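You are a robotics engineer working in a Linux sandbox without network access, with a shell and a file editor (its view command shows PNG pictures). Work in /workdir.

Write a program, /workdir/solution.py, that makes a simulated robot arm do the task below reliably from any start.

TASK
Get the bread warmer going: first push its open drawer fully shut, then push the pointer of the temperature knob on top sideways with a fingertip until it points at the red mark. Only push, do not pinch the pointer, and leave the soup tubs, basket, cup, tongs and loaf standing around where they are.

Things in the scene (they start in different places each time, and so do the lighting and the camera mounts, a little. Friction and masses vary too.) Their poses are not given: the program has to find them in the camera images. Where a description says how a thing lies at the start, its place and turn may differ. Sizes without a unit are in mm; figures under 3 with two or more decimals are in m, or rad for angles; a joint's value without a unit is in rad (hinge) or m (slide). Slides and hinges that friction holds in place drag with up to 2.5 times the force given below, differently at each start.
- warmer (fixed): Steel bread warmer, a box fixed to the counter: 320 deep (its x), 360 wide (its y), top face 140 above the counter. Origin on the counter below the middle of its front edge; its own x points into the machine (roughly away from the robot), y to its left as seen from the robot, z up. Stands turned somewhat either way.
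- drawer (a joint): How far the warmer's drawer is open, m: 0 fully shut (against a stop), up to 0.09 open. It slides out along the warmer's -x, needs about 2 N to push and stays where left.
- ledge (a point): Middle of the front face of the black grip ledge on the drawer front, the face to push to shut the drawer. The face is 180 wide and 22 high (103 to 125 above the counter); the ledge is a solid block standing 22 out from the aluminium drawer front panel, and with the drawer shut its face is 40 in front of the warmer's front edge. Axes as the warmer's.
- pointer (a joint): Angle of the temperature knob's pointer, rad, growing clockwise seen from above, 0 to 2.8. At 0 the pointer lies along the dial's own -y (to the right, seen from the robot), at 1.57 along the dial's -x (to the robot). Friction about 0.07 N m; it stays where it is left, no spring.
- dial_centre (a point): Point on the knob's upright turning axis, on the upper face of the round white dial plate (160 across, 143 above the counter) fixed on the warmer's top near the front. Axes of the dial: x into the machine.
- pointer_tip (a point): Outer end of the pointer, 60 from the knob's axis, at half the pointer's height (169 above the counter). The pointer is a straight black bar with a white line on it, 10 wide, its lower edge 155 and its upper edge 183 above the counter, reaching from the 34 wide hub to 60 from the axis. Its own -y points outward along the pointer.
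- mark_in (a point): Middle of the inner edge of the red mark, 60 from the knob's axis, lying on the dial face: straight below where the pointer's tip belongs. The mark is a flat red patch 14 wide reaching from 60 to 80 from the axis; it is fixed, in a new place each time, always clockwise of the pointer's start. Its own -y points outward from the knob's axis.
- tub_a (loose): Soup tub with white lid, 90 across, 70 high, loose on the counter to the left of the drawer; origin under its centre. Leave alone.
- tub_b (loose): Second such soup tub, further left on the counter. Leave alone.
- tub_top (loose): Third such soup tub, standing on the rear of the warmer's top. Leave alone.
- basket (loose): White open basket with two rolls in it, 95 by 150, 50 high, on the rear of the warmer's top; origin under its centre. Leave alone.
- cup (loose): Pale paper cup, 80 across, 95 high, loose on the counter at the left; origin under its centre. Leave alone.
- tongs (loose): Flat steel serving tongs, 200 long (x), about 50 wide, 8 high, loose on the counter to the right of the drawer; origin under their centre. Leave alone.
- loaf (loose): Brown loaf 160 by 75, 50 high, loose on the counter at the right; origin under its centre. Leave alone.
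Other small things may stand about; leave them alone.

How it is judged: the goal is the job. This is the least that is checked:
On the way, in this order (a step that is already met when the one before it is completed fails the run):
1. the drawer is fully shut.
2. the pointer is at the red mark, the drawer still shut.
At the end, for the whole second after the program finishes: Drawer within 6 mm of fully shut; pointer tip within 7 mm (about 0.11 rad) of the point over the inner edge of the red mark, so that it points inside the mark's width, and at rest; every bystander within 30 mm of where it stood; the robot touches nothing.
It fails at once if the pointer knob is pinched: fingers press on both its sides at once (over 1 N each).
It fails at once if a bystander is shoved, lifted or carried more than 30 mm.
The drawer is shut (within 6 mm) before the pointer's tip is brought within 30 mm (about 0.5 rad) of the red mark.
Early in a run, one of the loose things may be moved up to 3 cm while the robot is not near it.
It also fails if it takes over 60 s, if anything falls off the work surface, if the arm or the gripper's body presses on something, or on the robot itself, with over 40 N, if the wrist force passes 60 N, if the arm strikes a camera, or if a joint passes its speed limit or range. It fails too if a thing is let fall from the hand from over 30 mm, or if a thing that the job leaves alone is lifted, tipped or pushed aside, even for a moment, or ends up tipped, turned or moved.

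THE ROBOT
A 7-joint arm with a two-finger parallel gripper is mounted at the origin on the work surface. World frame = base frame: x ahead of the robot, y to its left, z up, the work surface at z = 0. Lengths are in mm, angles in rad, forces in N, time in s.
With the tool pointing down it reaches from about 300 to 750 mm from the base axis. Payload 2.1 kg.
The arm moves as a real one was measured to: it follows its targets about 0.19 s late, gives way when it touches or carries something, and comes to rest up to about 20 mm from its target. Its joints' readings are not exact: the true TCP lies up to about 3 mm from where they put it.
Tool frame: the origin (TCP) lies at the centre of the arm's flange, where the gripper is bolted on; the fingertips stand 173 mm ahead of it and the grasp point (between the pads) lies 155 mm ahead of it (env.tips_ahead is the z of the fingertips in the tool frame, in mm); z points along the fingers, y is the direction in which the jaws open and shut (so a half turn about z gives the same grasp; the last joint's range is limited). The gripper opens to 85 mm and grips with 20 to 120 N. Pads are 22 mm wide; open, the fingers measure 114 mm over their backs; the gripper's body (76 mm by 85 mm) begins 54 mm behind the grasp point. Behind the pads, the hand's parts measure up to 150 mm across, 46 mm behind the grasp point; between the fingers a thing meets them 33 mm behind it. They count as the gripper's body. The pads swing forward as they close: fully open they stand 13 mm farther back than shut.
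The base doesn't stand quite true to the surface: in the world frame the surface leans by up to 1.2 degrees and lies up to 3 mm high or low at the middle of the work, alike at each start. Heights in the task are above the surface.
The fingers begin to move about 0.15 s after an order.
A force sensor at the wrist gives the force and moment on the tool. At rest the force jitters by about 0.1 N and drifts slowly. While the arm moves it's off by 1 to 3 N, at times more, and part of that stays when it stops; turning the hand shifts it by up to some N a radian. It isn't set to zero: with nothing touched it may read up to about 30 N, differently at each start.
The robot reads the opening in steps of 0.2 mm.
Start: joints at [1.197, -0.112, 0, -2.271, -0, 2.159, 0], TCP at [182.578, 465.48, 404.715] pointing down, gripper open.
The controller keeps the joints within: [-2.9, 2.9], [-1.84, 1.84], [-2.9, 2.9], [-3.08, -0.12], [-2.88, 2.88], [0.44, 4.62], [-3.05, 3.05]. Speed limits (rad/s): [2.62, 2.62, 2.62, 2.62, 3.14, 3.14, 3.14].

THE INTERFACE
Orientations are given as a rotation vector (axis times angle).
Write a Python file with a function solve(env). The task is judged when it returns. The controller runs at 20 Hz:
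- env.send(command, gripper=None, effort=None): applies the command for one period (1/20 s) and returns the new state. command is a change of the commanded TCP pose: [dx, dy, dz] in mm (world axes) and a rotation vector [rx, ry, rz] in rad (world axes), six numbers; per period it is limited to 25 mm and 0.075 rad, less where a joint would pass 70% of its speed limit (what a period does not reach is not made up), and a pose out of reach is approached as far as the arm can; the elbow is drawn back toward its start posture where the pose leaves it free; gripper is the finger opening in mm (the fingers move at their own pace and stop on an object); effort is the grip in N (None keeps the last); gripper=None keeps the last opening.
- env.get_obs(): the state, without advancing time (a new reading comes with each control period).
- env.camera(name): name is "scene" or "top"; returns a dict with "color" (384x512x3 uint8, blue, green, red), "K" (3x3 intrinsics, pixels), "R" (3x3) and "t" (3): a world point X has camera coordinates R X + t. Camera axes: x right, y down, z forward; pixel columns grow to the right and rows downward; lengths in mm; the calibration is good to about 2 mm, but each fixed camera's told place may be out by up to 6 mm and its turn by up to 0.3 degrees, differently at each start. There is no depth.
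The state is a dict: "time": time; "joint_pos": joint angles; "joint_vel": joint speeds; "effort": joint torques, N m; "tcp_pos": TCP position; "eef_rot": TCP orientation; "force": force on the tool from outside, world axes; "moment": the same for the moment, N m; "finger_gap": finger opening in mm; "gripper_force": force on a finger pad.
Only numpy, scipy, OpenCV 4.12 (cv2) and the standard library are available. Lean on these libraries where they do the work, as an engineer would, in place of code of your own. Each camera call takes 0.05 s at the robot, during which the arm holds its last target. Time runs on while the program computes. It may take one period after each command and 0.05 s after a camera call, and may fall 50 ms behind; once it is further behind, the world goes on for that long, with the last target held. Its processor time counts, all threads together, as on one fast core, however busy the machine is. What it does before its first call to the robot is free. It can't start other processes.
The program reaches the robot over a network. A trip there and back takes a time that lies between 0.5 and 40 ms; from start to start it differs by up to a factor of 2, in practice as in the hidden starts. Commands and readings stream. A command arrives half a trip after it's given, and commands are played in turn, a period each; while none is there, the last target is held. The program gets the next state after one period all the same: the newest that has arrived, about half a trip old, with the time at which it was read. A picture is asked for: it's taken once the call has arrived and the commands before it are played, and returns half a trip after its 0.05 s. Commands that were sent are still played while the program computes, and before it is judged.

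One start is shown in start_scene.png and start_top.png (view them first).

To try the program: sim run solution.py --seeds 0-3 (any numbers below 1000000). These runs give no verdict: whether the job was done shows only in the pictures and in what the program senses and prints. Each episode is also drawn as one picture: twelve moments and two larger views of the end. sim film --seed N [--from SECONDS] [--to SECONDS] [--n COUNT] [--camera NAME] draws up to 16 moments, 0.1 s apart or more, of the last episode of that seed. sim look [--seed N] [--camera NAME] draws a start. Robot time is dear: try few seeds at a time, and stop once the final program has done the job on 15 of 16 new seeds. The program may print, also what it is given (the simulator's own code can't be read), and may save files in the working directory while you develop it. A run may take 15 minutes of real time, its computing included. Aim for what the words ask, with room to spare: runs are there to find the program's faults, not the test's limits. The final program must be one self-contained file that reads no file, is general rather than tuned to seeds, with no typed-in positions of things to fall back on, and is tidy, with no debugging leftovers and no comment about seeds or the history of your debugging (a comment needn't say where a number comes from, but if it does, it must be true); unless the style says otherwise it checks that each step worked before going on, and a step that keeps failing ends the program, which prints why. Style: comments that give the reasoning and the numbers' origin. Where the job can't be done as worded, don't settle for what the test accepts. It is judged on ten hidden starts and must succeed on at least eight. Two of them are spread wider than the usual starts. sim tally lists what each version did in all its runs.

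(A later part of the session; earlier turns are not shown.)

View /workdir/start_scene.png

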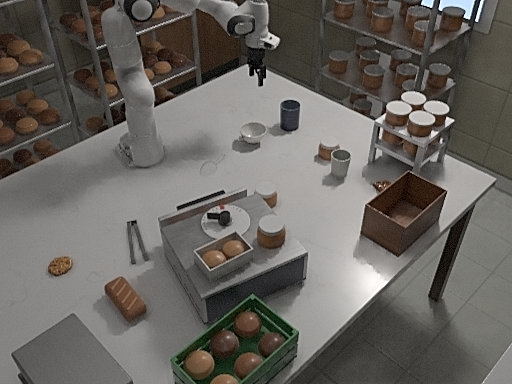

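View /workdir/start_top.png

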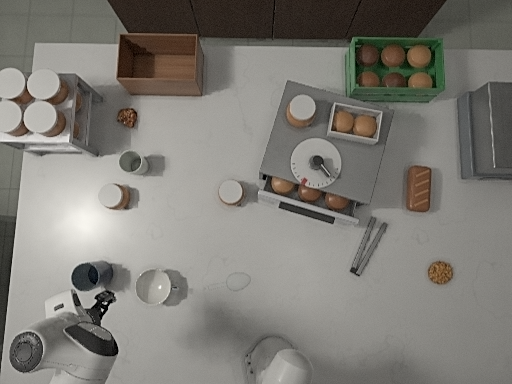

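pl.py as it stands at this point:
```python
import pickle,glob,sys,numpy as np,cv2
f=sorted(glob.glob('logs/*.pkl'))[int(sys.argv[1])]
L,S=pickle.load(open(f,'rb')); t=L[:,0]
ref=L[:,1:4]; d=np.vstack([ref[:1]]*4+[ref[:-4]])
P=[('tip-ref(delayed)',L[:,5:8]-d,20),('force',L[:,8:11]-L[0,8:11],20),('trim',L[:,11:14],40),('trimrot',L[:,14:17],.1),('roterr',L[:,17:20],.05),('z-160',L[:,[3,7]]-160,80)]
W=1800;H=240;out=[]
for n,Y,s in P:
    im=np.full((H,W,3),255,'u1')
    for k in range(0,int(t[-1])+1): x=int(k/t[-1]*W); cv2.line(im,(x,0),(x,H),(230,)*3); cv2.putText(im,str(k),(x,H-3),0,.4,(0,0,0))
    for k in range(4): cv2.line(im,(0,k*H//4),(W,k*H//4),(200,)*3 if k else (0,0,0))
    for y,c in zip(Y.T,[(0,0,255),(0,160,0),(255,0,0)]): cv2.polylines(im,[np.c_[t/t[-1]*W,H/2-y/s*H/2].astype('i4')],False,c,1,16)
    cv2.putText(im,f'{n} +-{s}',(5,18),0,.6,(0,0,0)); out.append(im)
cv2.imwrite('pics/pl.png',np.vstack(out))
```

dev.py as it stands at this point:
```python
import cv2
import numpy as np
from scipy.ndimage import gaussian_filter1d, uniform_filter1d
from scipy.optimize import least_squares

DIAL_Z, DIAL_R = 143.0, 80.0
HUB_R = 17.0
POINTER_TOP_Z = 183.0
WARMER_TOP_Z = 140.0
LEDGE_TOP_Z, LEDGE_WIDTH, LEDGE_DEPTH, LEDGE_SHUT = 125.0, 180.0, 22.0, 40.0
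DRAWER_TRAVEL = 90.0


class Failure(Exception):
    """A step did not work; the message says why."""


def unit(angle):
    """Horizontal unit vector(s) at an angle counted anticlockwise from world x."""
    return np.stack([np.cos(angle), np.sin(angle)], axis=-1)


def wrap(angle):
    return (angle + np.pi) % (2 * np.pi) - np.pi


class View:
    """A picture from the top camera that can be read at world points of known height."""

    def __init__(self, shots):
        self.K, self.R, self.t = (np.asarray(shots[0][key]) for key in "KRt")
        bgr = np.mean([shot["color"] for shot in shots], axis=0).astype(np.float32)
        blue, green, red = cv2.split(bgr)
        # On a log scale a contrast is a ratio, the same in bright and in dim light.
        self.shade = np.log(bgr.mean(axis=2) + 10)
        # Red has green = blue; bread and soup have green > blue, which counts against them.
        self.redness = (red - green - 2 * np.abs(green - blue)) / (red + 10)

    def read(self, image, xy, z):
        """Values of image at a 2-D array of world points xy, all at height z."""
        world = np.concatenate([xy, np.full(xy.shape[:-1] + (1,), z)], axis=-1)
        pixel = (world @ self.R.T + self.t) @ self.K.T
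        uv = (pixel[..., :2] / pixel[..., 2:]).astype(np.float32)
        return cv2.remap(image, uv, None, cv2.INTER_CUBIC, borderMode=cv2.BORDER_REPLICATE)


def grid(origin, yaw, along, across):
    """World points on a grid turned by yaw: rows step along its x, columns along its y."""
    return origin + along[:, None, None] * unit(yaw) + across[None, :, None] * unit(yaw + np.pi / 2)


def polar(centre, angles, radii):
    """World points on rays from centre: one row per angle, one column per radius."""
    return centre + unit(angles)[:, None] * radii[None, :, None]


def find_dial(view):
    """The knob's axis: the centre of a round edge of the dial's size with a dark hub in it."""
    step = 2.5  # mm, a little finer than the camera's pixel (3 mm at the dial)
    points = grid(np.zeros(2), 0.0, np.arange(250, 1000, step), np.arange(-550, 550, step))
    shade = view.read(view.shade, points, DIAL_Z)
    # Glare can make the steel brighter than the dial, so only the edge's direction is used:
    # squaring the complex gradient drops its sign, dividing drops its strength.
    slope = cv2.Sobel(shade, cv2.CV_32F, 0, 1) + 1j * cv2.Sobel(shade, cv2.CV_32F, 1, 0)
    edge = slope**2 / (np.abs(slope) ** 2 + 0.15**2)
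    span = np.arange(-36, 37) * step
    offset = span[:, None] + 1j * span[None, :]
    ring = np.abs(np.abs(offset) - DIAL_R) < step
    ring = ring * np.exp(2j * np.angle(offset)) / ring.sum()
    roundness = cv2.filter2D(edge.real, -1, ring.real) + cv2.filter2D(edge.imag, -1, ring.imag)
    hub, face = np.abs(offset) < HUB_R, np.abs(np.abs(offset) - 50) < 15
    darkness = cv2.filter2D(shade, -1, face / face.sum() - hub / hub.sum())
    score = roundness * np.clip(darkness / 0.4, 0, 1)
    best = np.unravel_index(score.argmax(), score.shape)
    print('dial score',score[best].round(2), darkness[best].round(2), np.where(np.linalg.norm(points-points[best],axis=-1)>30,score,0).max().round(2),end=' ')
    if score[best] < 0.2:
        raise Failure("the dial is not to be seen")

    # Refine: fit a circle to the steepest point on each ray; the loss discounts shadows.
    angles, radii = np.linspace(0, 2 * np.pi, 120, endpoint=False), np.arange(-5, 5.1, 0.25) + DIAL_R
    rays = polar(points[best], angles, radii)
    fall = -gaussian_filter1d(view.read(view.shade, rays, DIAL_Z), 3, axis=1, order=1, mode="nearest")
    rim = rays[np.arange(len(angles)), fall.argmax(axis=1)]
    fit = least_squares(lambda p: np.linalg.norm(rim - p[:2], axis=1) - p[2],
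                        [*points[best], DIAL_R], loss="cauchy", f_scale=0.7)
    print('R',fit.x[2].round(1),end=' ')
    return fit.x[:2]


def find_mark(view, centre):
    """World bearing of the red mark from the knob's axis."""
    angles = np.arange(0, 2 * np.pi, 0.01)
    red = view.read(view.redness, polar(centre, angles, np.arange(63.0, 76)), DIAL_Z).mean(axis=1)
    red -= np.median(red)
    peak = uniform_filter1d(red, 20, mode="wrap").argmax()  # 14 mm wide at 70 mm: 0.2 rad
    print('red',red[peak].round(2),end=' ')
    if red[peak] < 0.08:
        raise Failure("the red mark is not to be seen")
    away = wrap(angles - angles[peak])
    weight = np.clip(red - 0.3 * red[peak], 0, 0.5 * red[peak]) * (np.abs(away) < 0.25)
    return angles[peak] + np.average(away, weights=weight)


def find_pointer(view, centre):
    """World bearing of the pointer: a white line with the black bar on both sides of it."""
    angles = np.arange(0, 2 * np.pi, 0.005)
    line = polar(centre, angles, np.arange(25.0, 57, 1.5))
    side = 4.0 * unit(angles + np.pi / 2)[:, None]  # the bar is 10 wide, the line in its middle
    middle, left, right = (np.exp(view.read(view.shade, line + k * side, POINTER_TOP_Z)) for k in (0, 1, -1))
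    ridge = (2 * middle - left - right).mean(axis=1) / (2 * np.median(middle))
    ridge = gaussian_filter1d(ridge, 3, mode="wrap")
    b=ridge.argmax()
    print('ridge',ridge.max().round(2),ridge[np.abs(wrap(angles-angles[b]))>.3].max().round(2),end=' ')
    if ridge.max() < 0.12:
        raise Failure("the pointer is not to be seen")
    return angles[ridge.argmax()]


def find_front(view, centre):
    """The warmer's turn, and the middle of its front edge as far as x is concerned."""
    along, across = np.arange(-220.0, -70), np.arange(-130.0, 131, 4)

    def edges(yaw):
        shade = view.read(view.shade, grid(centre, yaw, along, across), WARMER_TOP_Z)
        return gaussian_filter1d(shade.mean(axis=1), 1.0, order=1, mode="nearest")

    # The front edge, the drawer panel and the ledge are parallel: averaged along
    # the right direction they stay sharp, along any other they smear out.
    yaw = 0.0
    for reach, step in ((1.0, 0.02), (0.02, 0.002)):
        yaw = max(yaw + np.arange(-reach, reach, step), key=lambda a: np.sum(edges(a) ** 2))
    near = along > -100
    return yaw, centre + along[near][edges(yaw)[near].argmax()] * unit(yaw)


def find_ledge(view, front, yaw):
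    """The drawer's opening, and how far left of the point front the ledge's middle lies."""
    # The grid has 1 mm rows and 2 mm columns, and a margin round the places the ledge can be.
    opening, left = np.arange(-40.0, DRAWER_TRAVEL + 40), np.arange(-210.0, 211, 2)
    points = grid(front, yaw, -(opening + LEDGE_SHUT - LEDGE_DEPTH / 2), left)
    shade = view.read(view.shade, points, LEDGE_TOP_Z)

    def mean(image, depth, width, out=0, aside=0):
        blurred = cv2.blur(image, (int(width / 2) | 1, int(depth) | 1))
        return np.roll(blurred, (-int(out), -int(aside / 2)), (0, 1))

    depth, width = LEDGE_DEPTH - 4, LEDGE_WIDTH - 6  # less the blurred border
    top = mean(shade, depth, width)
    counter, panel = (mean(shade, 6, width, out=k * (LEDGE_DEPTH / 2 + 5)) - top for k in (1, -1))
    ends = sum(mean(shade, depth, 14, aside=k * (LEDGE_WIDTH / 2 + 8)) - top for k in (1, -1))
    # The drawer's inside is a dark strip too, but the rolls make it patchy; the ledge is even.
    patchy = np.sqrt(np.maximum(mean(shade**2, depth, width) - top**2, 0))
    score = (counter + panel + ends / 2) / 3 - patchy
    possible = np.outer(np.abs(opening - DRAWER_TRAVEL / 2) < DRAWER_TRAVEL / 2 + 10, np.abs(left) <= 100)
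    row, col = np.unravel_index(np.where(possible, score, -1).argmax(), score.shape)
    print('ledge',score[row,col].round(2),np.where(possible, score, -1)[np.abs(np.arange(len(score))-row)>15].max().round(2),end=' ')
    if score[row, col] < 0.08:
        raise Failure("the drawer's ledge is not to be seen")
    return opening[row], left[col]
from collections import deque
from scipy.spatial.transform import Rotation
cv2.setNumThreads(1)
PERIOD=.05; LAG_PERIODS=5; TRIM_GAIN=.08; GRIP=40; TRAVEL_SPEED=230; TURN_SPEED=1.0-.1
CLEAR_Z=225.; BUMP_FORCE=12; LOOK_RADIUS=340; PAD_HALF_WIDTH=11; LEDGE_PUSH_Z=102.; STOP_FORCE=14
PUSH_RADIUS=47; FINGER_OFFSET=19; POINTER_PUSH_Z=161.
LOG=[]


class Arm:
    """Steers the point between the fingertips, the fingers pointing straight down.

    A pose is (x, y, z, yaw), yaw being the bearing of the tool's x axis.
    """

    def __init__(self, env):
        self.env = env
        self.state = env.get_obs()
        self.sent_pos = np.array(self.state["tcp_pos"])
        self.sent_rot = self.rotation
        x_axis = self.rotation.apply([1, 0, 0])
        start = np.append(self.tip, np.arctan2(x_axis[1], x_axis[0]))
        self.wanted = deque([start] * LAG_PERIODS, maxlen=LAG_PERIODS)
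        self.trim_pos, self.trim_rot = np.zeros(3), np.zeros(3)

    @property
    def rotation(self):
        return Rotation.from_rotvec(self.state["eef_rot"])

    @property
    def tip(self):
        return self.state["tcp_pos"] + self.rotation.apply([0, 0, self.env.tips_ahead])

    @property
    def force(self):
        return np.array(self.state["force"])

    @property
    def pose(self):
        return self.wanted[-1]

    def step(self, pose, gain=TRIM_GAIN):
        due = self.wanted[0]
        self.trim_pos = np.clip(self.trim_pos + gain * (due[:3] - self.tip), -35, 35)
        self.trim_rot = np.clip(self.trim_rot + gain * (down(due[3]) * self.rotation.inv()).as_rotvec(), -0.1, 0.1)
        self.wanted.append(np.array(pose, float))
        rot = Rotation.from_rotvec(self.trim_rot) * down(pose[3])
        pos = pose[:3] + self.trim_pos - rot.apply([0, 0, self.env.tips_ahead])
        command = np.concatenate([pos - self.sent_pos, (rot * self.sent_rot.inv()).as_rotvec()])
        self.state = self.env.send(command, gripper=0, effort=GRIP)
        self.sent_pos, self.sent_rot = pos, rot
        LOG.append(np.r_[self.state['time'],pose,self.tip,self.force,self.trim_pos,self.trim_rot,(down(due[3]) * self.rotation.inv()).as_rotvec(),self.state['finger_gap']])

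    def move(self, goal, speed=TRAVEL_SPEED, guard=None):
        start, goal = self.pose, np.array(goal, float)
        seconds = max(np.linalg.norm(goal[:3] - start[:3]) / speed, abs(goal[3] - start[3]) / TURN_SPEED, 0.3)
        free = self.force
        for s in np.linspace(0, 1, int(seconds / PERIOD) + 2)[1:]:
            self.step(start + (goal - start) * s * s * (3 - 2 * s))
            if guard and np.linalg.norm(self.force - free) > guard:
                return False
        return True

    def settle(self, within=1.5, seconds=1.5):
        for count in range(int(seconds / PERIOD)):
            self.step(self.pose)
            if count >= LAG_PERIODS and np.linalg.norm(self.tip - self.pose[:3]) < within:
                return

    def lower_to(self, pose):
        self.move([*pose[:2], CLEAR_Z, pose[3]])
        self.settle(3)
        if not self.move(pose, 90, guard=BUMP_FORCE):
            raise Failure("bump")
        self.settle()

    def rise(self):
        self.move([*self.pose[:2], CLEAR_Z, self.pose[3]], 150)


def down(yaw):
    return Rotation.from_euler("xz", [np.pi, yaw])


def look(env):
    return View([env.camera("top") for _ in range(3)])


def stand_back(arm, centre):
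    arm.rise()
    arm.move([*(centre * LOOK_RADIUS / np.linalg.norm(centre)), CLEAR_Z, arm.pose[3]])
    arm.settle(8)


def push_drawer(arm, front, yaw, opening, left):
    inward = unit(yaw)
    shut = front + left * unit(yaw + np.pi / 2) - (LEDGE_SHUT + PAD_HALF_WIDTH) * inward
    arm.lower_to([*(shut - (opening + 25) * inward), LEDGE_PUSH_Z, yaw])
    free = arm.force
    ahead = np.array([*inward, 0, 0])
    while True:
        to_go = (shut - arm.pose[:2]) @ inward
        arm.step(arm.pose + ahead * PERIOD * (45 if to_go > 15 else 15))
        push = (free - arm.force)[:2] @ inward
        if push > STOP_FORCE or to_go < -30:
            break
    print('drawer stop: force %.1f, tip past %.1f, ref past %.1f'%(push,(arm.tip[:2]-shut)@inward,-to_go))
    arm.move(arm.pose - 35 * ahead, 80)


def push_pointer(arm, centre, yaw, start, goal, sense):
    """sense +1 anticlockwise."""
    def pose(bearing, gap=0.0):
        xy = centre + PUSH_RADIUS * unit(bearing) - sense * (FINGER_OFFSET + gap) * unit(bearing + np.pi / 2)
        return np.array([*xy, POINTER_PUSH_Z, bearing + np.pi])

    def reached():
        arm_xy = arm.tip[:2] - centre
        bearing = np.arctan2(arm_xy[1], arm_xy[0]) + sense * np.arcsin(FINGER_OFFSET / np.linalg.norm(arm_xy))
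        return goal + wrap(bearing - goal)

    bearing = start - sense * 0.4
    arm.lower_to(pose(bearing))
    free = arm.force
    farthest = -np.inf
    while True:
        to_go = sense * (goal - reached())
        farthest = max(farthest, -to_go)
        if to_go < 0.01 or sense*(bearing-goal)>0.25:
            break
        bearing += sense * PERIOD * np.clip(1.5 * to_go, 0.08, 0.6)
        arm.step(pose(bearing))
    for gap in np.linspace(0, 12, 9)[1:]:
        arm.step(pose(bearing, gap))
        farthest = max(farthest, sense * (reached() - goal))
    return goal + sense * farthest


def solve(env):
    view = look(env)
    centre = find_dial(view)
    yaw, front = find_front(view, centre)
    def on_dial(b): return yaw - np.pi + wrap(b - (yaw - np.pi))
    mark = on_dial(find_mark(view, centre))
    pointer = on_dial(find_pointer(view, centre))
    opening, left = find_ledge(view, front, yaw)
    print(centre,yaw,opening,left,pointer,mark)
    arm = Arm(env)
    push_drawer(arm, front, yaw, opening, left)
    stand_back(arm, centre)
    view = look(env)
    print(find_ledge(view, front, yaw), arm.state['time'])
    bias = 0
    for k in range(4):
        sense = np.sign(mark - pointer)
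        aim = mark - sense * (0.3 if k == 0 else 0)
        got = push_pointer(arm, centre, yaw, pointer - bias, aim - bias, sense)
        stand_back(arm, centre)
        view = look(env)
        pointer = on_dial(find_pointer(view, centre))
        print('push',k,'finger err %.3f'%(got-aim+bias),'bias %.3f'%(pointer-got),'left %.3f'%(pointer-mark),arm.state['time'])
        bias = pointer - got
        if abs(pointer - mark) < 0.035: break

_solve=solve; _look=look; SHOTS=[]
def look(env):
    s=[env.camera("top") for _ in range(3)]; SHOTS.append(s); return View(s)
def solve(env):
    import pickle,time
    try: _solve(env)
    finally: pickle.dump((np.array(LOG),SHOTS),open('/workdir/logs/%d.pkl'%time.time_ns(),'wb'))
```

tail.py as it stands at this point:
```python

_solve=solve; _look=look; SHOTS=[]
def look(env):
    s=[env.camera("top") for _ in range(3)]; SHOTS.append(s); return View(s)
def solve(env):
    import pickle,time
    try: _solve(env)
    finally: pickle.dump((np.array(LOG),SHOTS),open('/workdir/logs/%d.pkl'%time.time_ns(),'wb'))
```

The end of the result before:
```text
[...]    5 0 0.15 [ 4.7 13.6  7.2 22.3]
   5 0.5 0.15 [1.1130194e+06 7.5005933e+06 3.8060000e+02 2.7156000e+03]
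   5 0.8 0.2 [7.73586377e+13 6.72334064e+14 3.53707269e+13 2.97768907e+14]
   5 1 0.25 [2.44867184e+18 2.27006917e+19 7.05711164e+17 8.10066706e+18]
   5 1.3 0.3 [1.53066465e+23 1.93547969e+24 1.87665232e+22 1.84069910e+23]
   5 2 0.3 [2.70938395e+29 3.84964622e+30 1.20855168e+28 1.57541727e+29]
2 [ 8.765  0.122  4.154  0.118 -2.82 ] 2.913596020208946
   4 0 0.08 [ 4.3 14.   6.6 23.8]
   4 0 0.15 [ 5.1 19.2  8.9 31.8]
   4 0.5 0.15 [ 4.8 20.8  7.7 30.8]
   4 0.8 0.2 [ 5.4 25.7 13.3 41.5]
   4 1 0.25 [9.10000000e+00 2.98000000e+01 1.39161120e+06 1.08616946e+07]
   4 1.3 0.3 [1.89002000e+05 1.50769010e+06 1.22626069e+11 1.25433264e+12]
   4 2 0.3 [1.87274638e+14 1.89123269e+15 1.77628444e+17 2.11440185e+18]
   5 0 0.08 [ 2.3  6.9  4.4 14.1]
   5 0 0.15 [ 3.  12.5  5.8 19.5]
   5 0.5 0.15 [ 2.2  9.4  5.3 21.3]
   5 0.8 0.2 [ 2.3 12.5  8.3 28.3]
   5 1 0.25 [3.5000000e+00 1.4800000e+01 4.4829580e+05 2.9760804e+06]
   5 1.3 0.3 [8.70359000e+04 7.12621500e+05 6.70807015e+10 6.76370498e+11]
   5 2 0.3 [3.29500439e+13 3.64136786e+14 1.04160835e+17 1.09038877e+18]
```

```bash
cd /workdir; cat > solution.py <<'E'
"""Shut the bread warmer's drawer, then push the knob's pointer round to the red mark.

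Everything is found with the top camera: the task gives each feature's height, so one
picture fixes its place. The gripper stays shut and points straight down, a blunt probe
that cannot pinch. Camera and arm can disagree by more than the pointer's tolerance, so
the first push on the pointer stops short, and a look at where the pointer then lies
tells how far to go with the next.

Lengths are in mm, angles in rad, forces in N. A bearing is an angle in the world's
x-y plane, counted anticlockwise from x.
"""
from collections import deque

import cv2
import numpy as np
from scipy.ndimage import gaussian_filter1d, uniform_filter1d
from scipy.optimize import least_squares
from scipy.spatial.transform import Rotation

cv2.setNumThreads(1)  # the processor time of all threads is charged

# Sizes from the task's description.
DIAL_Z, DIAL_R, HUB_R = 143.0, 80.0, 17.0
POINTER_TOP_Z = 183.0
WARMER_TOP_Z = 140.0
LEDGE_TOP_Z, LEDGE_WIDTH, LEDGE_DEPTH, LEDGE_SHUT = 125.0, 180.0, 22.0, 40.0
DRAWER_TRAVEL = 90.0
PAD_HALF_WIDTH = 11.0
PERIOD = 0.05

# Fingertip heights. The surface's lean and the joint readings may put them out by about 9.
CLEAR_Z = 225.0         # 42 above the pointer, the highest thing the fingers pass over
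LEDGE_PUSH_Z = 105.0    # the pads cover the ledge's face (103 to 125)
POINTER_PUSH_Z = 161.0  # 18 above the dial, 22 below the pointer's upper edge

# Pushing.
PUSH_RADIUS = 47.0      # the 22 wide finger is 19 clear of the hub and 24 inside the pointer's end
FINGER_OFFSET = 19.5    # half the pointer (5) plus a finger's thickness ((114 - 85) / 2)
RUN_UP = 26.0           # gap left on coming down: over camera error (12) plus arm error (10)
FIRST_PUSH_SHORT = 0.3  # 14 mm at the finger: about the most that camera and arm disagree by
STOP_FORCE = 13.0       # above the drawer's drag (up to 5) plus the sensor's error (about 3)
BUMP_FORCE = 12.0       # nothing should be touched on the way down
JAM_FORCE = 22.0        # the pointer needs up to 4; turning the hand shifts the reading by about 8
LOOK_RADIUS = 340.0     # this near the base, the hand hides neither the dial nor the shut ledge

# What counts as done: well inside the 6 mm and 0.11 rad allowed, as the camera errs too.
DRAWER_TOLERANCE = 3.5
POINTER_TOLERANCE = 0.04
LAST_PUSH_TIME = 47.0   # a small push and the look after it take up to 10 of the 60 s

# Steering the arm.
LAG_PERIODS = 5         # the arm's 0.19 s plus the network's trip
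DIRECT_GAIN = 0.3       # both gains are low: with this much lag, high ones would ring
TRIM_GAIN = 0.1         # per period
TRAVEL_SPEED = 250.0    # mean speeds; the peak is 1.5 times as high, within a period's limits
TURN_SPEED = 0.9


class Failure(Exception):
    """A step did not work; the message says why."""


def unit(bearing):
    return np.stack([np.cos(bearing), np.sin(bearing)], axis=-1)


def wrap(angle):
    return (angle + np.pi) % (2 * np.pi) - np.pi


# ---------------------------------------------------------------- seeing

class View:
    """What the top camera sees now, to be read at world points of known height."""

    def __init__(self, env):
        shots = [env.camera("top") for _ in range(3)]  # averaged against pixel noise
        self.K, self.R, self.t = (np.asarray(shots[0][key]) for key in "KRt")
        bgr = np.mean([shot["color"] for shot in shots], axis=0).astype(np.float32)
        blue, green, red = cv2.split(bgr)
        # On a log scale a contrast is a ratio, the same in bright and in dim light.
        self.shade = np.log(bgr.mean(axis=2) + 10)
        # Red has green = blue; bread and soup have green > blue, which counts against them.
        self.redness = (red - green - 2 * np.abs(green - blue)) / (red + 10)

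    def read(self, image, xy, z):
        """Values of image at a 2-D array of world points xy, all at height z."""
        world = np.concatenate([xy, np.full(xy.shape[:-1] + (1,), z)], axis=-1)
        pixel = (world @ self.R.T + self.t) @ self.K.T
        uv = (pixel[..., :2] / pixel[..., 2:]).astype(np.float32)
        return cv2.remap(image, uv, None, cv2.INTER_CUBIC, borderMode=cv2.BORDER_REPLICATE)


def grid(origin, yaw, along, across):
    """World points on a grid turned by yaw: rows step along its x, columns along its y."""
    return origin + along[:, None, None] * unit(yaw) + across[None, :, None] * unit(yaw + np.pi / 2)


def polar(centre, bearings, radii):
    """World points on rays from centre: one row per bearing, one column per radius."""
    return centre + unit(bearings)[:, None] * radii[None, :, None]


# Each finder below gives up under a score of about a third of the weakest
# that its feature had in sample pictures.

def find_dial(view):
    """The knob's axis: the centre of a round edge of the dial's size with a dark hub in it."""
    step = 2.5  # a little finer than the camera's pixel, which is 3 mm at the dial
    points = grid(np.zeros(2), 0.0, np.arange(250, 950, step), np.arange(-550, 550, step))
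    shade = view.read(view.shade, points, DIAL_Z)
    # Glare can make the steel brighter than the dial, so only an edge's direction is used:
    # squaring the complex gradient drops its sign, and dividing drops its strength.
    slope = cv2.Sobel(shade, cv2.CV_32F, 0, 1) + 1j * cv2.Sobel(shade, cv2.CV_32F, 1, 0)
    edge = slope**2 / (np.abs(slope) ** 2 + 0.15**2)
    span = np.arange(-36, 37) * step
    offset = span[:, None] + 1j * span[None, :]
    ring = np.abs(np.abs(offset) - DIAL_R) < step
    ring = ring * np.exp(2j * np.angle(offset)) / ring.sum()
    roundness = cv2.filter2D(edge.real, -1, ring.real) + cv2.filter2D(edge.imag, -1, ring.imag)
    hub, face = np.abs(offset) < HUB_R, np.abs(np.abs(offset) - 50) < 15
    darkness = cv2.filter2D(shade, -1, face / face.sum() - hub / hub.sum())
    score = roundness * np.clip(darkness / 0.4, 0, 1)
    best = np.unravel_index(score.argmax(), score.shape)
    if score[best] < 0.2:
        raise Failure("the dial is not to be seen")

    # Refine with a circle through each ray's steepest drop; the loss discounts shadows' edges.
    bearings = np.linspace(0, 2 * np.pi, 120, endpoint=False)
    rays = polar(points[best], bearings, DIAL_R + np.arange(-5, 5.1, 0.25))
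    rise = gaussian_filter1d(view.read(view.shade, rays, DIAL_Z), 3, axis=1, order=1, mode="nearest")
    rim = rays[np.arange(len(rays)), rise.argmin(axis=1)]
    fit = least_squares(lambda p: np.linalg.norm(rim - p[:2], axis=1) - p[2],
                        [*points[best], DIAL_R], loss="cauchy", f_scale=0.7)
    return fit.x[:2]


def find_front(view, centre):
    """The warmer's turn, and the point of its front edge straight before the knob."""
    along, across = np.arange(-220.0, -70), np.arange(-130.0, 131, 4)

    def edges(yaw):
        shade = view.read(view.shade, grid(centre, yaw, along, across), WARMER_TOP_Z)
        return gaussian_filter1d(shade.mean(axis=1), 1.0, order=1, mode="nearest")

    # The front edge, the drawer's panel and the ledge are parallel: averaged along the
    # right direction they stay sharp, along any other they smear out. Coarse, then fine.
    yaw = 0.0
    for reach, step in ((1.0, 0.02), (0.02, 0.002)):
        yaw = max(yaw + np.arange(-reach, reach, step), key=lambda a: np.sum(edges(a) ** 2))
    # The front edge is the step from the dark open drawer to the steel, by the dial's rim.
    near = along > -(DIAL_R + 20)
    return yaw, centre + along[near][edges(yaw)[near].argmax()] * unit(yaw)


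def find_ledge(view, front, yaw):
    """The drawer's opening, and how far left of the point front the ledge's middle lies."""
    # The grid has 1 mm rows, 2 mm columns, and a margin round the places the ledge can be.
    opening, left = np.arange(-40.0, DRAWER_TRAVEL + 40), np.arange(-210.0, 211, 2)
    points = grid(front, yaw, -(opening + LEDGE_SHUT - LEDGE_DEPTH / 2), left)
    shade = view.read(view.shade, points, LEDGE_TOP_Z)

    def mean(image, depth, width, out=0, aside=0):
        """Mean over a box that lies out and aside from each point."""
        blurred = cv2.blur(image, (int(width / 2) | 1, int(depth) | 1))
        return np.roll(blurred, (-int(out), -int(aside / 2)), (0, 1))

    depth, width = LEDGE_DEPTH - 4, LEDGE_WIDTH - 6  # less the blurred border
    top = mean(shade, depth, width)
    counter, panel = (mean(shade, 6, width, out=k * (LEDGE_DEPTH / 2 + 5)) - top for k in (1, -1))
    ends = sum(mean(shade, depth, 14, aside=k * (LEDGE_WIDTH / 2 + 8)) - top for k in (1, -1))
    # The drawer's inside is a dark strip too, but the rolls make it patchy; the ledge is even.
    patchy = np.sqrt(np.maximum(mean(shade**2, depth, width) - top**2, 0))
    # A 160 dial on a 360 top lies at most 100 from the middle.
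    possible = np.outer((opening > -10) & (opening < DRAWER_TRAVEL + 10), np.abs(left) <= 100)
    score = np.where(possible, (counter + panel + ends / 2) / 3 - patchy, 0)
    row, col = np.unravel_index(score.argmax(), score.shape)
    if score[row, col] < 0.1:
        raise Failure("the drawer's ledge is not to be seen")
    return opening[row], left[col]


def dial_bearings(yaw):
    """One full turn, cut at the back of the dial, where the pointer never goes."""
    return yaw + np.arange(-2 * np.pi, 0, 0.005)


def find_mark(view, centre, yaw):
    """Bearing of the red mark from the knob's axis."""
    bearings = dial_bearings(yaw)
    red = view.read(view.redness, polar(centre, bearings, np.arange(63.0, 76)), DIAL_Z).mean(axis=1)
    red -= np.median(red)
    peak = uniform_filter1d(red, 40).argmax()  # 14 wide at radius 70 is 0.2 rad, or 40 samples
    if red[peak] < 0.1:
        raise Failure("the red mark is not to be seen")
    # Clipping evens out the patch, so that its two edges decide where the middle is.
    weight = np.clip(red / red[peak] - 0.3, 0, 0.5) * (np.abs(bearings - bearings[peak]) < 0.25)
    return np.average(bearings, weights=weight)


def find_pointer(view, centre, yaw):
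    """Bearing of the pointer: a white line with black on both sides, which no shadow has."""
    bearings = dial_bearings(yaw)
    line = polar(centre, bearings, np.arange(25.0, 57, 1.5))
    side = 4.0 * unit(bearings + np.pi / 2)[:, None]  # just inside the edges of the 10 wide bar
    middle, left, right = (np.exp(view.read(view.shade, line + k * side, POINTER_TOP_Z))
                           for k in (0, 1, -1))
    ridge = gaussian_filter1d((middle - (left + right) / 2).mean(axis=1) / np.median(middle), 3)
    if ridge.max() < 0.1:
        raise Failure("the pointer is not to be seen")
    return bearings[ridge.argmax()]


# ---------------------------------------------------------------- moving

def pointing_down(yaw):
    return Rotation.from_euler("xz", [np.pi, yaw])


class Arm:
    """Steers the point between the shut fingertips, the fingers pointing straight down.

    A pose is (x, y, z, yaw), yaw being the bearing of the tool's x axis. Friction leaves
    the arm short of its targets, so its error is fed back, directly and as a summed trim.
    """

    def __init__(self, env):
        self.env = env
        self.state = env.get_obs()
        self.sent_pos, self.sent_rot = np.array(self.state["tcp_pos"]), self.rotation
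        x_axis = self.rotation.apply([1, 0, 0])
        start = np.append(self.tip, np.arctan2(x_axis[1], x_axis[0]))
        self.wanted = deque([start] * LAG_PERIODS, maxlen=LAG_PERIODS)
        self.trim_pos, self.trim_rot = np.zeros(3), np.zeros(3)

    @property
    def rotation(self):
        return Rotation.from_rotvec(self.state["eef_rot"])

    @property
    def tip(self):
        """Where the fingertips are, by the joints' readings."""
        return self.state["tcp_pos"] + self.rotation.apply([0, 0, self.env.tips_ahead])

    @property
    def force(self):
        return np.array(self.state["force"])

    @property
    def pose(self):
        """The pose last asked for."""
        return self.wanted[-1]

    def step(self, pose, trimming=True):
        """Ask for a pose for one period. Against a stop the trim must rest, or it winds up."""
        due = self.wanted[0]  # what the arm has had time to reach: mere lag is no error
        error = due[:3] - self.tip
        if trimming:
            tilt = (pointing_down(due[3]) * self.rotation.inv()).as_rotvec()
            self.trim_pos = np.clip(self.trim_pos + TRIM_GAIN * error, -35, 35)
            self.trim_rot = np.clip(self.trim_rot + TRIM_GAIN * tilt, -0.1, 0.1)
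        self.wanted.append(np.array(pose, float))
        rot = Rotation.from_rotvec(self.trim_rot) * pointing_down(pose[3])
        pos = pose[:3] + self.trim_pos + DIRECT_GAIN * error - rot.apply([0, 0, self.env.tips_ahead])
        command = np.concatenate([pos - self.sent_pos, (rot * self.sent_rot.inv()).as_rotvec()])
        self.state = self.env.send(command, gripper=0, effort=40)
        self.sent_pos, self.sent_rot = pos, rot

    def move(self, goal, speed=TRAVEL_SPEED, force_limit=np.inf, trimming=True):
        """Go straight to goal, easing in and out. False if a force cut the move short."""
        start, goal, free = self.pose, np.array(goal, float), self.force
        way = goal - start
        seconds = max(np.linalg.norm(way[:3]) / speed, abs(way[3]) / TURN_SPEED, 0.3)
        for s in np.linspace(0, 1, int(seconds / PERIOD) + 2)[1:]:
            self.step(start + way * s * s * (3 - 2 * s), trimming)
            if np.linalg.norm(self.force - free) > force_limit:
                return False
        return True

    def settle(self, within):
        """Hold the pose until the fingertips are near it. False if 2 s were not enough."""
        for count in range(int(2 / PERIOD)):
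            self.step(self.pose)
            if count >= LAG_PERIODS - 1 and np.linalg.norm(self.tip - self.pose[:3]) < within:
                return True
        return False

    def come_down_at(self, pose):
        """Travel at a clear height, then descend. False if the fingers did not get there."""
        self.move([*pose[:2], CLEAR_Z, pose[3]])
        self.settle(5)
        return self.move(pose, 90, BUMP_FORCE) and self.settle(5)

    def stand_back(self, centre):
        """Rise, and draw back toward the base, out of the top camera's way."""
        self.move([*self.pose[:2], CLEAR_Z, self.pose[3]], 110)
        self.move([*(centre * LOOK_RADIUS / np.linalg.norm(centre)), CLEAR_Z, self.pose[3]])
        self.settle(15)


# ---------------------------------------------------------------- the job

def push_drawer(arm, front, yaw, opening, left):
    """Push the middle of the ledge until the drawer's stop is felt. True if it was."""
    inward = unit(yaw)
    shut = front + left * unit(yaw + np.pi / 2) - (LEDGE_SHUT + PAD_HALF_WIDTH) * inward

    def pose(out):
        return np.array([*(shut - out * inward), LEDGE_PUSH_Z, yaw])

    out = opening + RUN_UP
    if not arm.come_down_at(pose(out)):
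        return False
    free, stopped = arm.force, False
    # The arm is soft (about 0.4 N/mm): its target must go well past the stop to press on it.
    while not stopped and out > -55:
        near_stop = out < 10
        out -= PERIOD * (25 if near_stop else 50)
        arm.step(pose(out), trimming=not near_stop)
        stopped = (free - arm.force)[:2] @ inward > STOP_FORCE
    # Come right off the ledge before rising, so as not to rub along it.
    arm.move(pose(max(out, 0) + RUN_UP), 90, trimming=False)
    arm.settle(8)
    return stopped


def shut_drawer(env, arm, view, centre, front, yaw):
    """Shut the drawer; returns the view that shows it shut."""
    opening, left = find_ledge(view, front, yaw)
    for _ in range(3):
        stopped = push_drawer(arm, front, yaw, opening, left)
        arm.stand_back(centre)
        view = View(env)
        opening, left = find_ledge(view, front, yaw)
        print(f"drawer: stop {'felt' if stopped else 'not felt'}, {opening:.0f} mm open")
        if stopped and opening < DRAWER_TOLERANCE:
            return view
    raise Failure("the drawer was not both felt and seen to be shut in three pushes")


def push_pointer(arm, centre, start, goal):
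    """Sweep the back of one finger round the knob, to take the pointer from start to goal.

    Returns the farthest bearing that the finger reached by the arm's own readings,
    or None if it could not be brought down beside the pointer.
    """
    sense = np.sign(goal - start)

    def pose(turned):
        """The hand turns with the pointer; before the start it comes in along the tangent."""
        bearing = start + sense * max(turned, 0)
        behind = FINGER_OFFSET - PUSH_RADIUS * min(turned, 0)
        xy = centre + PUSH_RADIUS * unit(bearing) - sense * behind * unit(bearing + np.pi / 2)
        # Of the two yaws that will do, this one keeps the last joint within its range.
        return np.array([*xy, POINTER_PUSH_Z, bearing + np.pi])

    def to_go():
        """The turn still to make, for a pointer lying against the finger where it now is."""
        x, y = arm.tip[:2] - centre
        bearing = np.arctan2(y, x) + sense * np.arcsin(FINGER_OFFSET / np.hypot(x, y))
        return sense * wrap(goal - bearing)

    turned = -RUN_UP / PUSH_RADIUS
    if not arm.come_down_at(pose(turned)):
        return None
    free = arm.force
    least = abs(goal - start) - turned
    # Slow down toward the goal, so that the arm's lag carries it on by 0.01 rad or so.
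    while least > 0.01 and turned < abs(goal - start) + 0.3:
        turned += PERIOD * np.clip(1.5 * least, 0.08, 0.6)
        arm.step(pose(turned))
        least = min(least, to_go())
        if np.linalg.norm(arm.force - free) > JAM_FORCE:
            break

    # Back straight off, far enough that the arm's sway on rising cannot nudge the pointer.
    back = np.array([*(sense * unit(arm.pose[3] + np.pi / 2)), 0, 0])
    for _ in range(12):
        arm.step(arm.pose + 2 * back)
        least = min(least, to_go())
    return goal - sense * least


def set_pointer(env, arm, view, centre, yaw, mark):
    """Push and look until the pointer is on the mark; returns the view that shows it there."""
    pointer = find_pointer(view, centre, yaw)
    bias = 0.0  # the pointer's bearing by the camera, less that by the arm's readings
    short = min(FIRST_PUSH_SHORT, abs(mark - pointer) / 2)
    while abs(mark - pointer) > POINTER_TOLERANCE:
        if arm.state["time"] > LAST_PUSH_TIME:
            raise Failure(f"no time for another push; the pointer is {pointer - mark:+.2f} rad off")
        aim = mark - np.sign(mark - pointer) * short
        reached = push_pointer(arm, centre, pointer - bias, aim - bias)
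        arm.stand_back(centre)
        view = View(env)
        pointer = find_pointer(view, centre, yaw)
        if reached is None:
            print("pointer: the finger did not get down beside it")
            continue
        print(f"pointer: {pointer - mark:+.3f} rad from the mark")
        # A greater gap than camera and arm can explain means the finger slipped off.
        if abs(pointer - reached) < 1.5 * FIRST_PUSH_SHORT:
            bias, short = pointer - reached, 0.0
    return view


def solve(env):
    try:
        view = View(env)
        centre = find_dial(view)
        yaw, front = find_front(view, centre)
        mark = find_mark(view, centre, yaw)
        arm = Arm(env)
        view = shut_drawer(env, arm, view, centre, front, yaw)
        view = set_pointer(env, arm, view, centre, yaw, mark)
        if find_ledge(view, front, yaw)[0] > DRAWER_TOLERANCE:
            raise Failure("the drawer is no longer shut")
        print("done: the drawer is shut and the pointer is on the mark")
    except Failure as why:
        print(f"stopped: {why}")
E
cat > tail.py <<'E'

LOG=[];SHOTS=[];_solve=solve;_step=Arm.step;_pp=push_pointer;_pd=push_drawer
def step(self,pose,trimming=True):
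    _step(self,pose,trimming); due=self.wanted[0]
    LOG.append(np.r_[self.state['time'],pose,self.tip,self.force,self.trim_pos,self.trim_rot,(pointing_down(due[3]) * self.rotation.inv()).as_rotvec(),self.state['joint_pos']])
Arm.step=step
def push_pointer(arm,c,s,g):
    r=_pp(arm,c,s,g); print('   c',c.round(),'start %.2f goal %.3f'%(s,g),'reached-goal',None if r is None else round(r-g,3),'t %.1f'%arm.state['time']); return r
class E:
    def __init__(s,e): s.e=e; s.tips_ahead=e.tips_ahead; s.send=e.send; s.get_obs=e.get_obs
    def camera(s,n): c=s.e.camera(n); SHOTS.append(c); return c
def solve(env):
    import pickle,time
    try: _solve(E(env))
    finally:
        sc=[env.camera('scene') for _ in range(2)]
        pickle.dump((np.array(LOG),SHOTS+sc),open('/workdir/logs/%d.pkl'%time.time_ns(),'wb'))
E
cat solution.py tail.py > dev.py; for s in 9 14 7; do sim run dev.py --seeds $s; done; python3 pl.py -3
```

View /workdir/pics/pl.png

```text
seed 9: ran (31.01 s, 0.21 s of it while the program computed)
  peaks (forces smoothed over 0.04 s; joint_speed as a share of its limit): {'wrist_N': 15.77, 'joint_speed': 0.56}
  printed:
    drawer: stop felt, -1 mm open
       c [700.  83.] start -1.59 goal -3.412 reached-goal -0.027 t 19.4
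    pointer: +0.161 rad from the mark
       c [700.  83.] start -3.44 goal -3.599 reached-goal -0.003 t 27.3
    pointer: -0.004 rad from the mark
    done: the drawer is shut and the pointer is on the mark
seed 9 drawn, picture: /workdir/pics/film_18_9.png
1 run
seed 14: ran (31.77 s, 0.07 s of it while the program computed)
  peaks (forces smoothed over 0.04 s; joint_speed as a share of its limit): {'wrist_N': 16.07, 'joint_speed': 0.58}
  printed:
    drawer: stop felt, -2 mm open
       c [687.  40.] start -1.44 goal -2.847 reached-goal -0.023 t 20.0
    pointer: +0.107 rad from the mark
       c [687.  40.] start -2.87 goal -2.977 reached-goal -0.014 t 28.1
    pointer: -0.018 rad from the mark
    done: the drawer is shut and the pointer is on the mark
seed 14 drawn, picture: /workdir/pics/film_19_14.png
1 run
seed 7: ran (29.72 s, 0.13 s of it while the program computed)
  peaks (forces smoothed over 0.04 s; joint_speed as a share of its limit): {'wrist_N': 16.37, 'joint_speed': 0.53}
  printed:
    drawer: stop felt, 0 mm open
       c [652.  92.] start -1.61 goal -3.022 reached-goal -0.023 t 18.6
    pointer: +0.286 rad from the mark
       c [652.  92.] start -3.04 goal -3.331 reached-goal 0.001 t 26.2
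    pointer: +0.031 rad from the mark
    done: the drawer is shut and the pointer is on the mark
seed 7 drawn, picture: /workdir/pics/film_20_7.png
1 run
```

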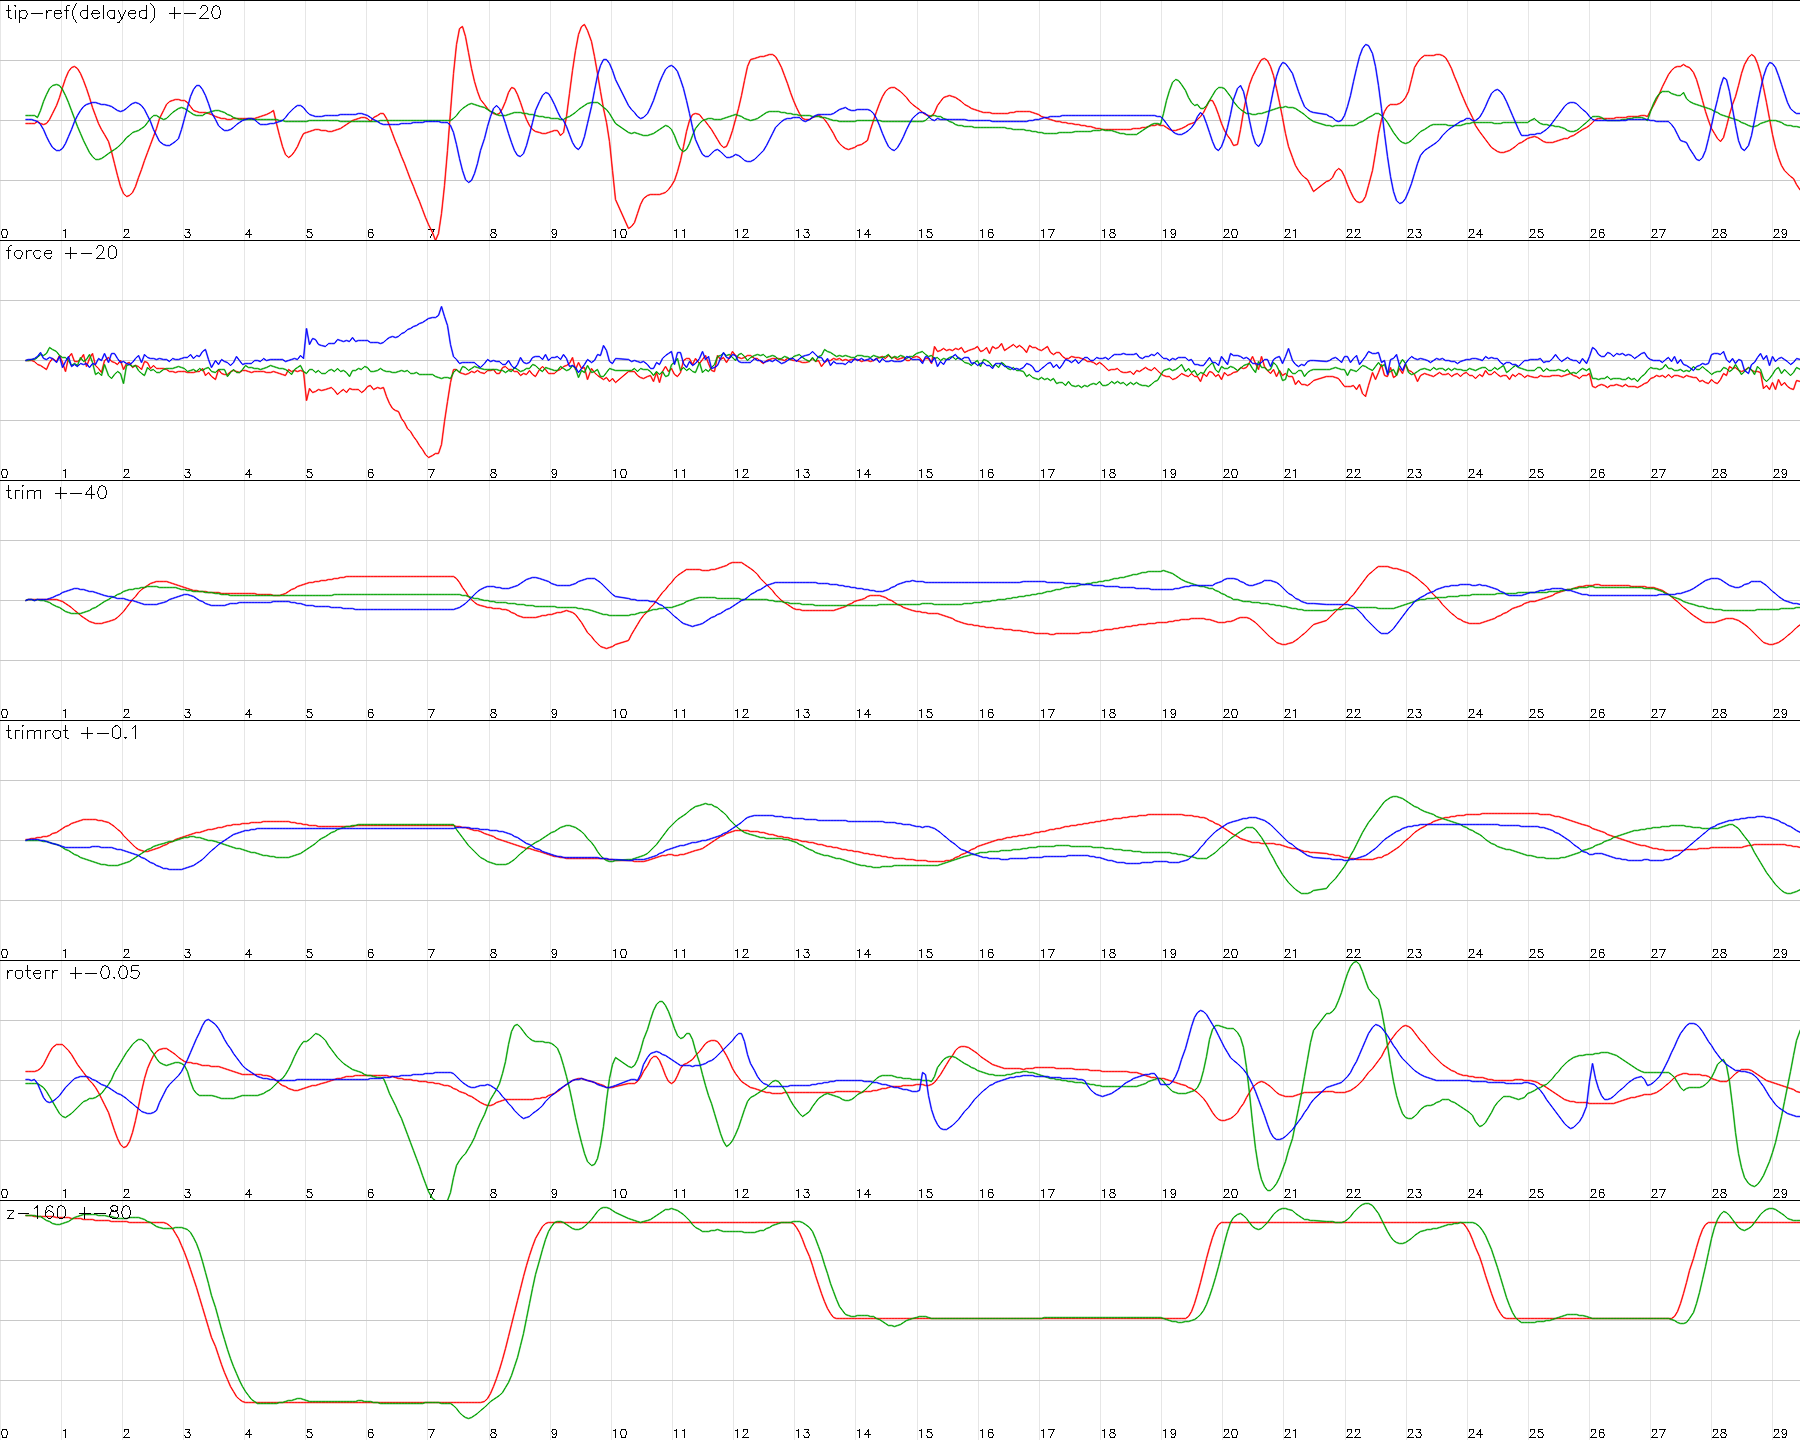

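```bash
cd /workdir; cat > chk.py <<'E'
import pickle,glob,sys
from solution import *
class F:
    def __init__(s,l): s.l=list(l)*3
    def camera(s,n): return s.l.pop(0)
rows=[]
for f in sorted(glob.glob('logs/*.pkl'))[-int(sys.argv[1]):]:
    L,S=pickle.load(open(f,'rb'))
    v=View(F(S[:3])); c=find_dial(v); yaw,fr=find_front(v,c); m=find_mark(v,c,yaw)
    e=View(F(S[-5:-2])); sc=View(F(S[-2:]))
    low=L[L[:,7]<115]; past=((low[:,5:7]-fr)@unit(yaw)).max()+51
    near=(np.linalg.norm(L[:,5:7]-c,axis=1)<75)&(L[:,7]<185); r=np.linalg.norm(L[near,5:7]-c,axis=1)
    print('stop past %.1f'%past,'r %.0f..%.0f z>%.0f'%(r.min(),r.max(),L[near,7].min()),'q7 %.2f %.2f q4 %.2f %.2f'%(L[:,-1].min(),L[:,-1].max(),L[:,-4].min(),L[:,-4].max()),'err %.3f'%(find_pointer(e,c,yaw)-m))
    s=np.arange(100,-100,-.67); ims=[]
    for vv,sh in((e,S[-5:-2]),(sc,S[-2:])):
        col=np.mean([k['color'] for k in sh],0).astype('u1')
        cc=c
        if vv is sc:
            try: cc=find_dial(vv); cc=cc if np.linalg.norm(cc-c)<25 else c
            except Failure: pass
        a=vv.read(col,grid(cc,m,s,s),143); b=vv.read(col,grid(cc,m,s,s),183)
        a[58:]=b[58:]; a[::5,149]=(0,255,0); ims.append(a)
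    rows.append(np.hstack(ims))
while len(rows)%3: rows.append(rows[0]*0)
cv2.imwrite('pics/end.png',np.vstack([np.hstack(rows[i:i+3]) for i in range(0,len(rows),3)]))
E
python3 chk.py 3; sim film --seed 14 --from 4 --to 19 --n 12
```

View /workdir/pics/end.png

```text
stop past -1.5 r 50..70 z>156 q7 -1.52 0.58 q4 -2.80 -1.04 err -0.004
stop past -1.5 r 48..68 z>156 q7 -1.70 0.00 q4 -2.80 -1.09 err -0.018
stop past 4.3 r 48..69 z>158 q7 -1.48 0.29 q4 -2.80 -1.40 err 0.031
picture: /workdir/pics/part_0_14.png
```

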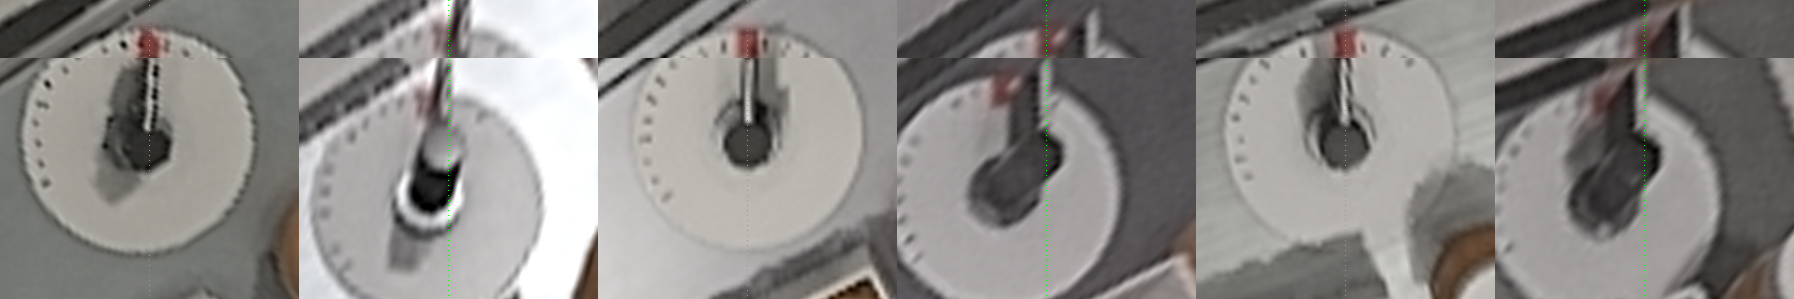

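```bash
cd /workdir; cat dev.py > over.py; cat >> over.py <<'E'
_p2=push_pointer; N=[0]
def push_pointer(arm,c,s,g):
    N[0]+=1
    return _p2(arm,c,s,g-0.5 if N[0]==1 else g)
E
sim run over.py --seeds 11; sim run over.py --seeds 15; python3 chk.py 2
```

View /workdir/pics/part_0_14.png

```text
seed 11: ran (29.02 s, 0.22 s of it while the program computed)
  peaks (forces smoothed over 0.04 s; joint_speed as a share of its limit): {'wrist_N': 16.4, 'joint_speed': 0.5}
  printed:
    drawer: stop felt, -1 mm open
       c [611.  56.] start -2.63 goal -4.125 reached-goal -0.051 t 17.5
    pointer: -0.101 rad from the mark
       c [611.  56.] start -4.18 goal -4.075 reached-goal 0.012 t 25.4
    pointer: -0.031 rad from the mark
    done: the drawer is shut and the pointer is on the mark
seed 11 drawn, picture: /workdir/pics/film_21_11.png
1 run
seed 15: ran (35.77 s, 0.25 s of it while the program computed)
  peaks (forces smoothed over 0.04 s; joint_speed as a share of its limit): {'wrist_N': 16.33, 'joint_speed': 0.51}
  printed:
    drawer: stop felt, -1 mm open
       c [609.  95.] start -2.17 goal -3.374 reached-goal -0.006 t 17.3
    pointer: -0.211 rad from the mark
       c [609.  95.] start -3.38 goal -3.170 reached-goal 0.018 t 24.7
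    pointer: -0.041 rad from the mark
       c [609.  95.] start -3.15 goal -3.111 reached-goal 0.018 t 32.4
    pointer: +0.024 rad from the mark
    done: the drawer is shut and the pointer is on the mark
seed 15 drawn, picture: /workdir/pics/film_22_15.png
1 run
stop past 9.1 r 48..67 z>157 q7 -0.55 1.23 q4 -2.80 -1.71 err -0.031
stop past 2.7 r 48..69 z>158 q7 -0.95 0.54 q4 -2.80 -1.78 err 0.024
```

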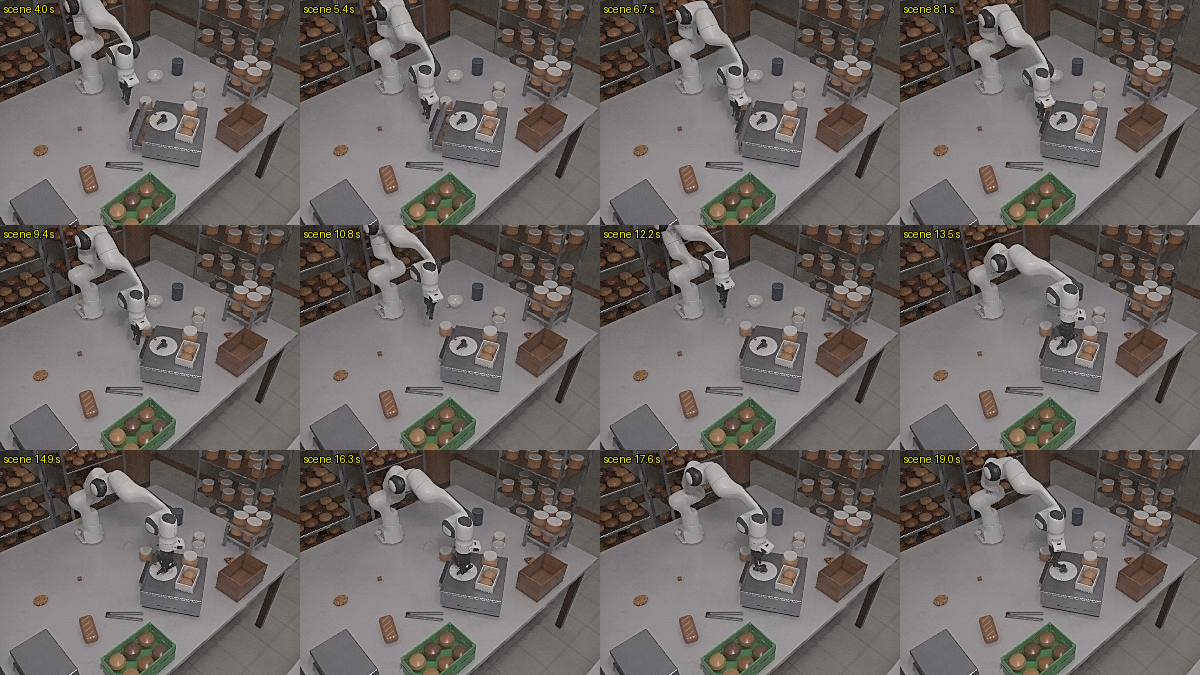

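```bash
cd /workdir; cat > onset.py <<'E'
import pickle,glob,sys
from solution import *
class F:
    def __init__(s,l): s.l=list(l)*3
    def camera(s,n): return s.l.pop(0)
for f in sorted(glob.glob('logs/*.pkl'))[1:]:
    L,S=pickle.load(open(f,'rb'))
    v=View(F(S[:3])); c=find_dial(v); yaw,fr=find_front(v,c); p=find_pointer(v,c,yaw); o,_=find_ledge(v,fr,yaw)
    low=L[L[:,7]<115]; past=((low[:,5:7]-fr)@unit(yaw)).max()+51
    i=np.where((np.linalg.norm(L[:,5:7]-c,axis=1)<75)&(L[:,3]==161))[0][0]
    n=unit(p+np.pi/2); W=L[i-10:i+45]
    gap=(W[:,5:7]-c)@n-19.5; Fn=W[:,8:10]@n; Fn-=np.median(Fn[:15])
    print('past %.1f a %.2f'%(past,yaw-np.pi/2-p),'gap in descent min %.1f max %.1f'%(gap[:15].min(),gap[:15].max()))
    print('   ',' '.join('%.0f:%.1f'%(g,x) for g,x in zip(gap,Fn) if -12<g<16))
E
python3 onset.py
```

```text
past -1.5 a 0.02 gap in descent min 21.6 max 27.2
    16:0.3 14:0.5 12:0.1 10:0.1 8:0.6 6:0.7 4:0.6 2:-0.1 1:0.4 -1:0.4 -3:-0.4 -3:2.3 -4:1.6 -5:1.7 -5:2.0 -7:1.8 -8:1.9 -10:1.8 -11:2.0
past -1.5 a 0.49 gap in descent min 21.2 max 28.1
    15:-0.3 13:0.3 11:-0.1 9:0.7 8:0.3 6:0.3 4:0.3 2:0.3 0:2.0 -0:1.9 -1:2.2 -1:2.5 -2:3.6 -3:3.2 -5:2.8 -7:2.4 -8:2.4 -10:2.4
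past 4.3 a 0.23 gap in descent min 20.9 max 24.9
    15:-0.1 13:0.1 11:-0.1 9:-0.4 7:-0.3 5:-0.4 4:1.5 3:2.2 2:2.1 1:2.1 0:1.7 -1:2.4 -3:2.4 -4:2.4 -6:2.9 -8:2.8 -10:3.2 -11:2.3
past 9.1 a 0.59 gap in descent min 22.6 max 25.8
    16:-0.1 15:-0.0 14:0.1 12:-0.6 11:-0.0 9:0.1 8:0.1 6:2.4 5:1.8 5:1.8 5:2.3 4:2.8 3:2.3 2:1.9 0:1.7 -2:2.6 -4:2.1 -6:3.3 -8:3.8 -10:2.6 -11:2.3
past 2.7 a 0.50 gap in descent min 21.4 max 25.3
    15:0.3 13:0.1 12:0.5 10:-0.1 8:-0.6 6:-0.4 4:-0.4 3:-0.3 2:2.2 2:2.6 2:2.7 2:2.7 1:3.8 0:3.7 -2:3.3 -4:3.3 -6:2.9 -8:3.1 -10:3.2
```

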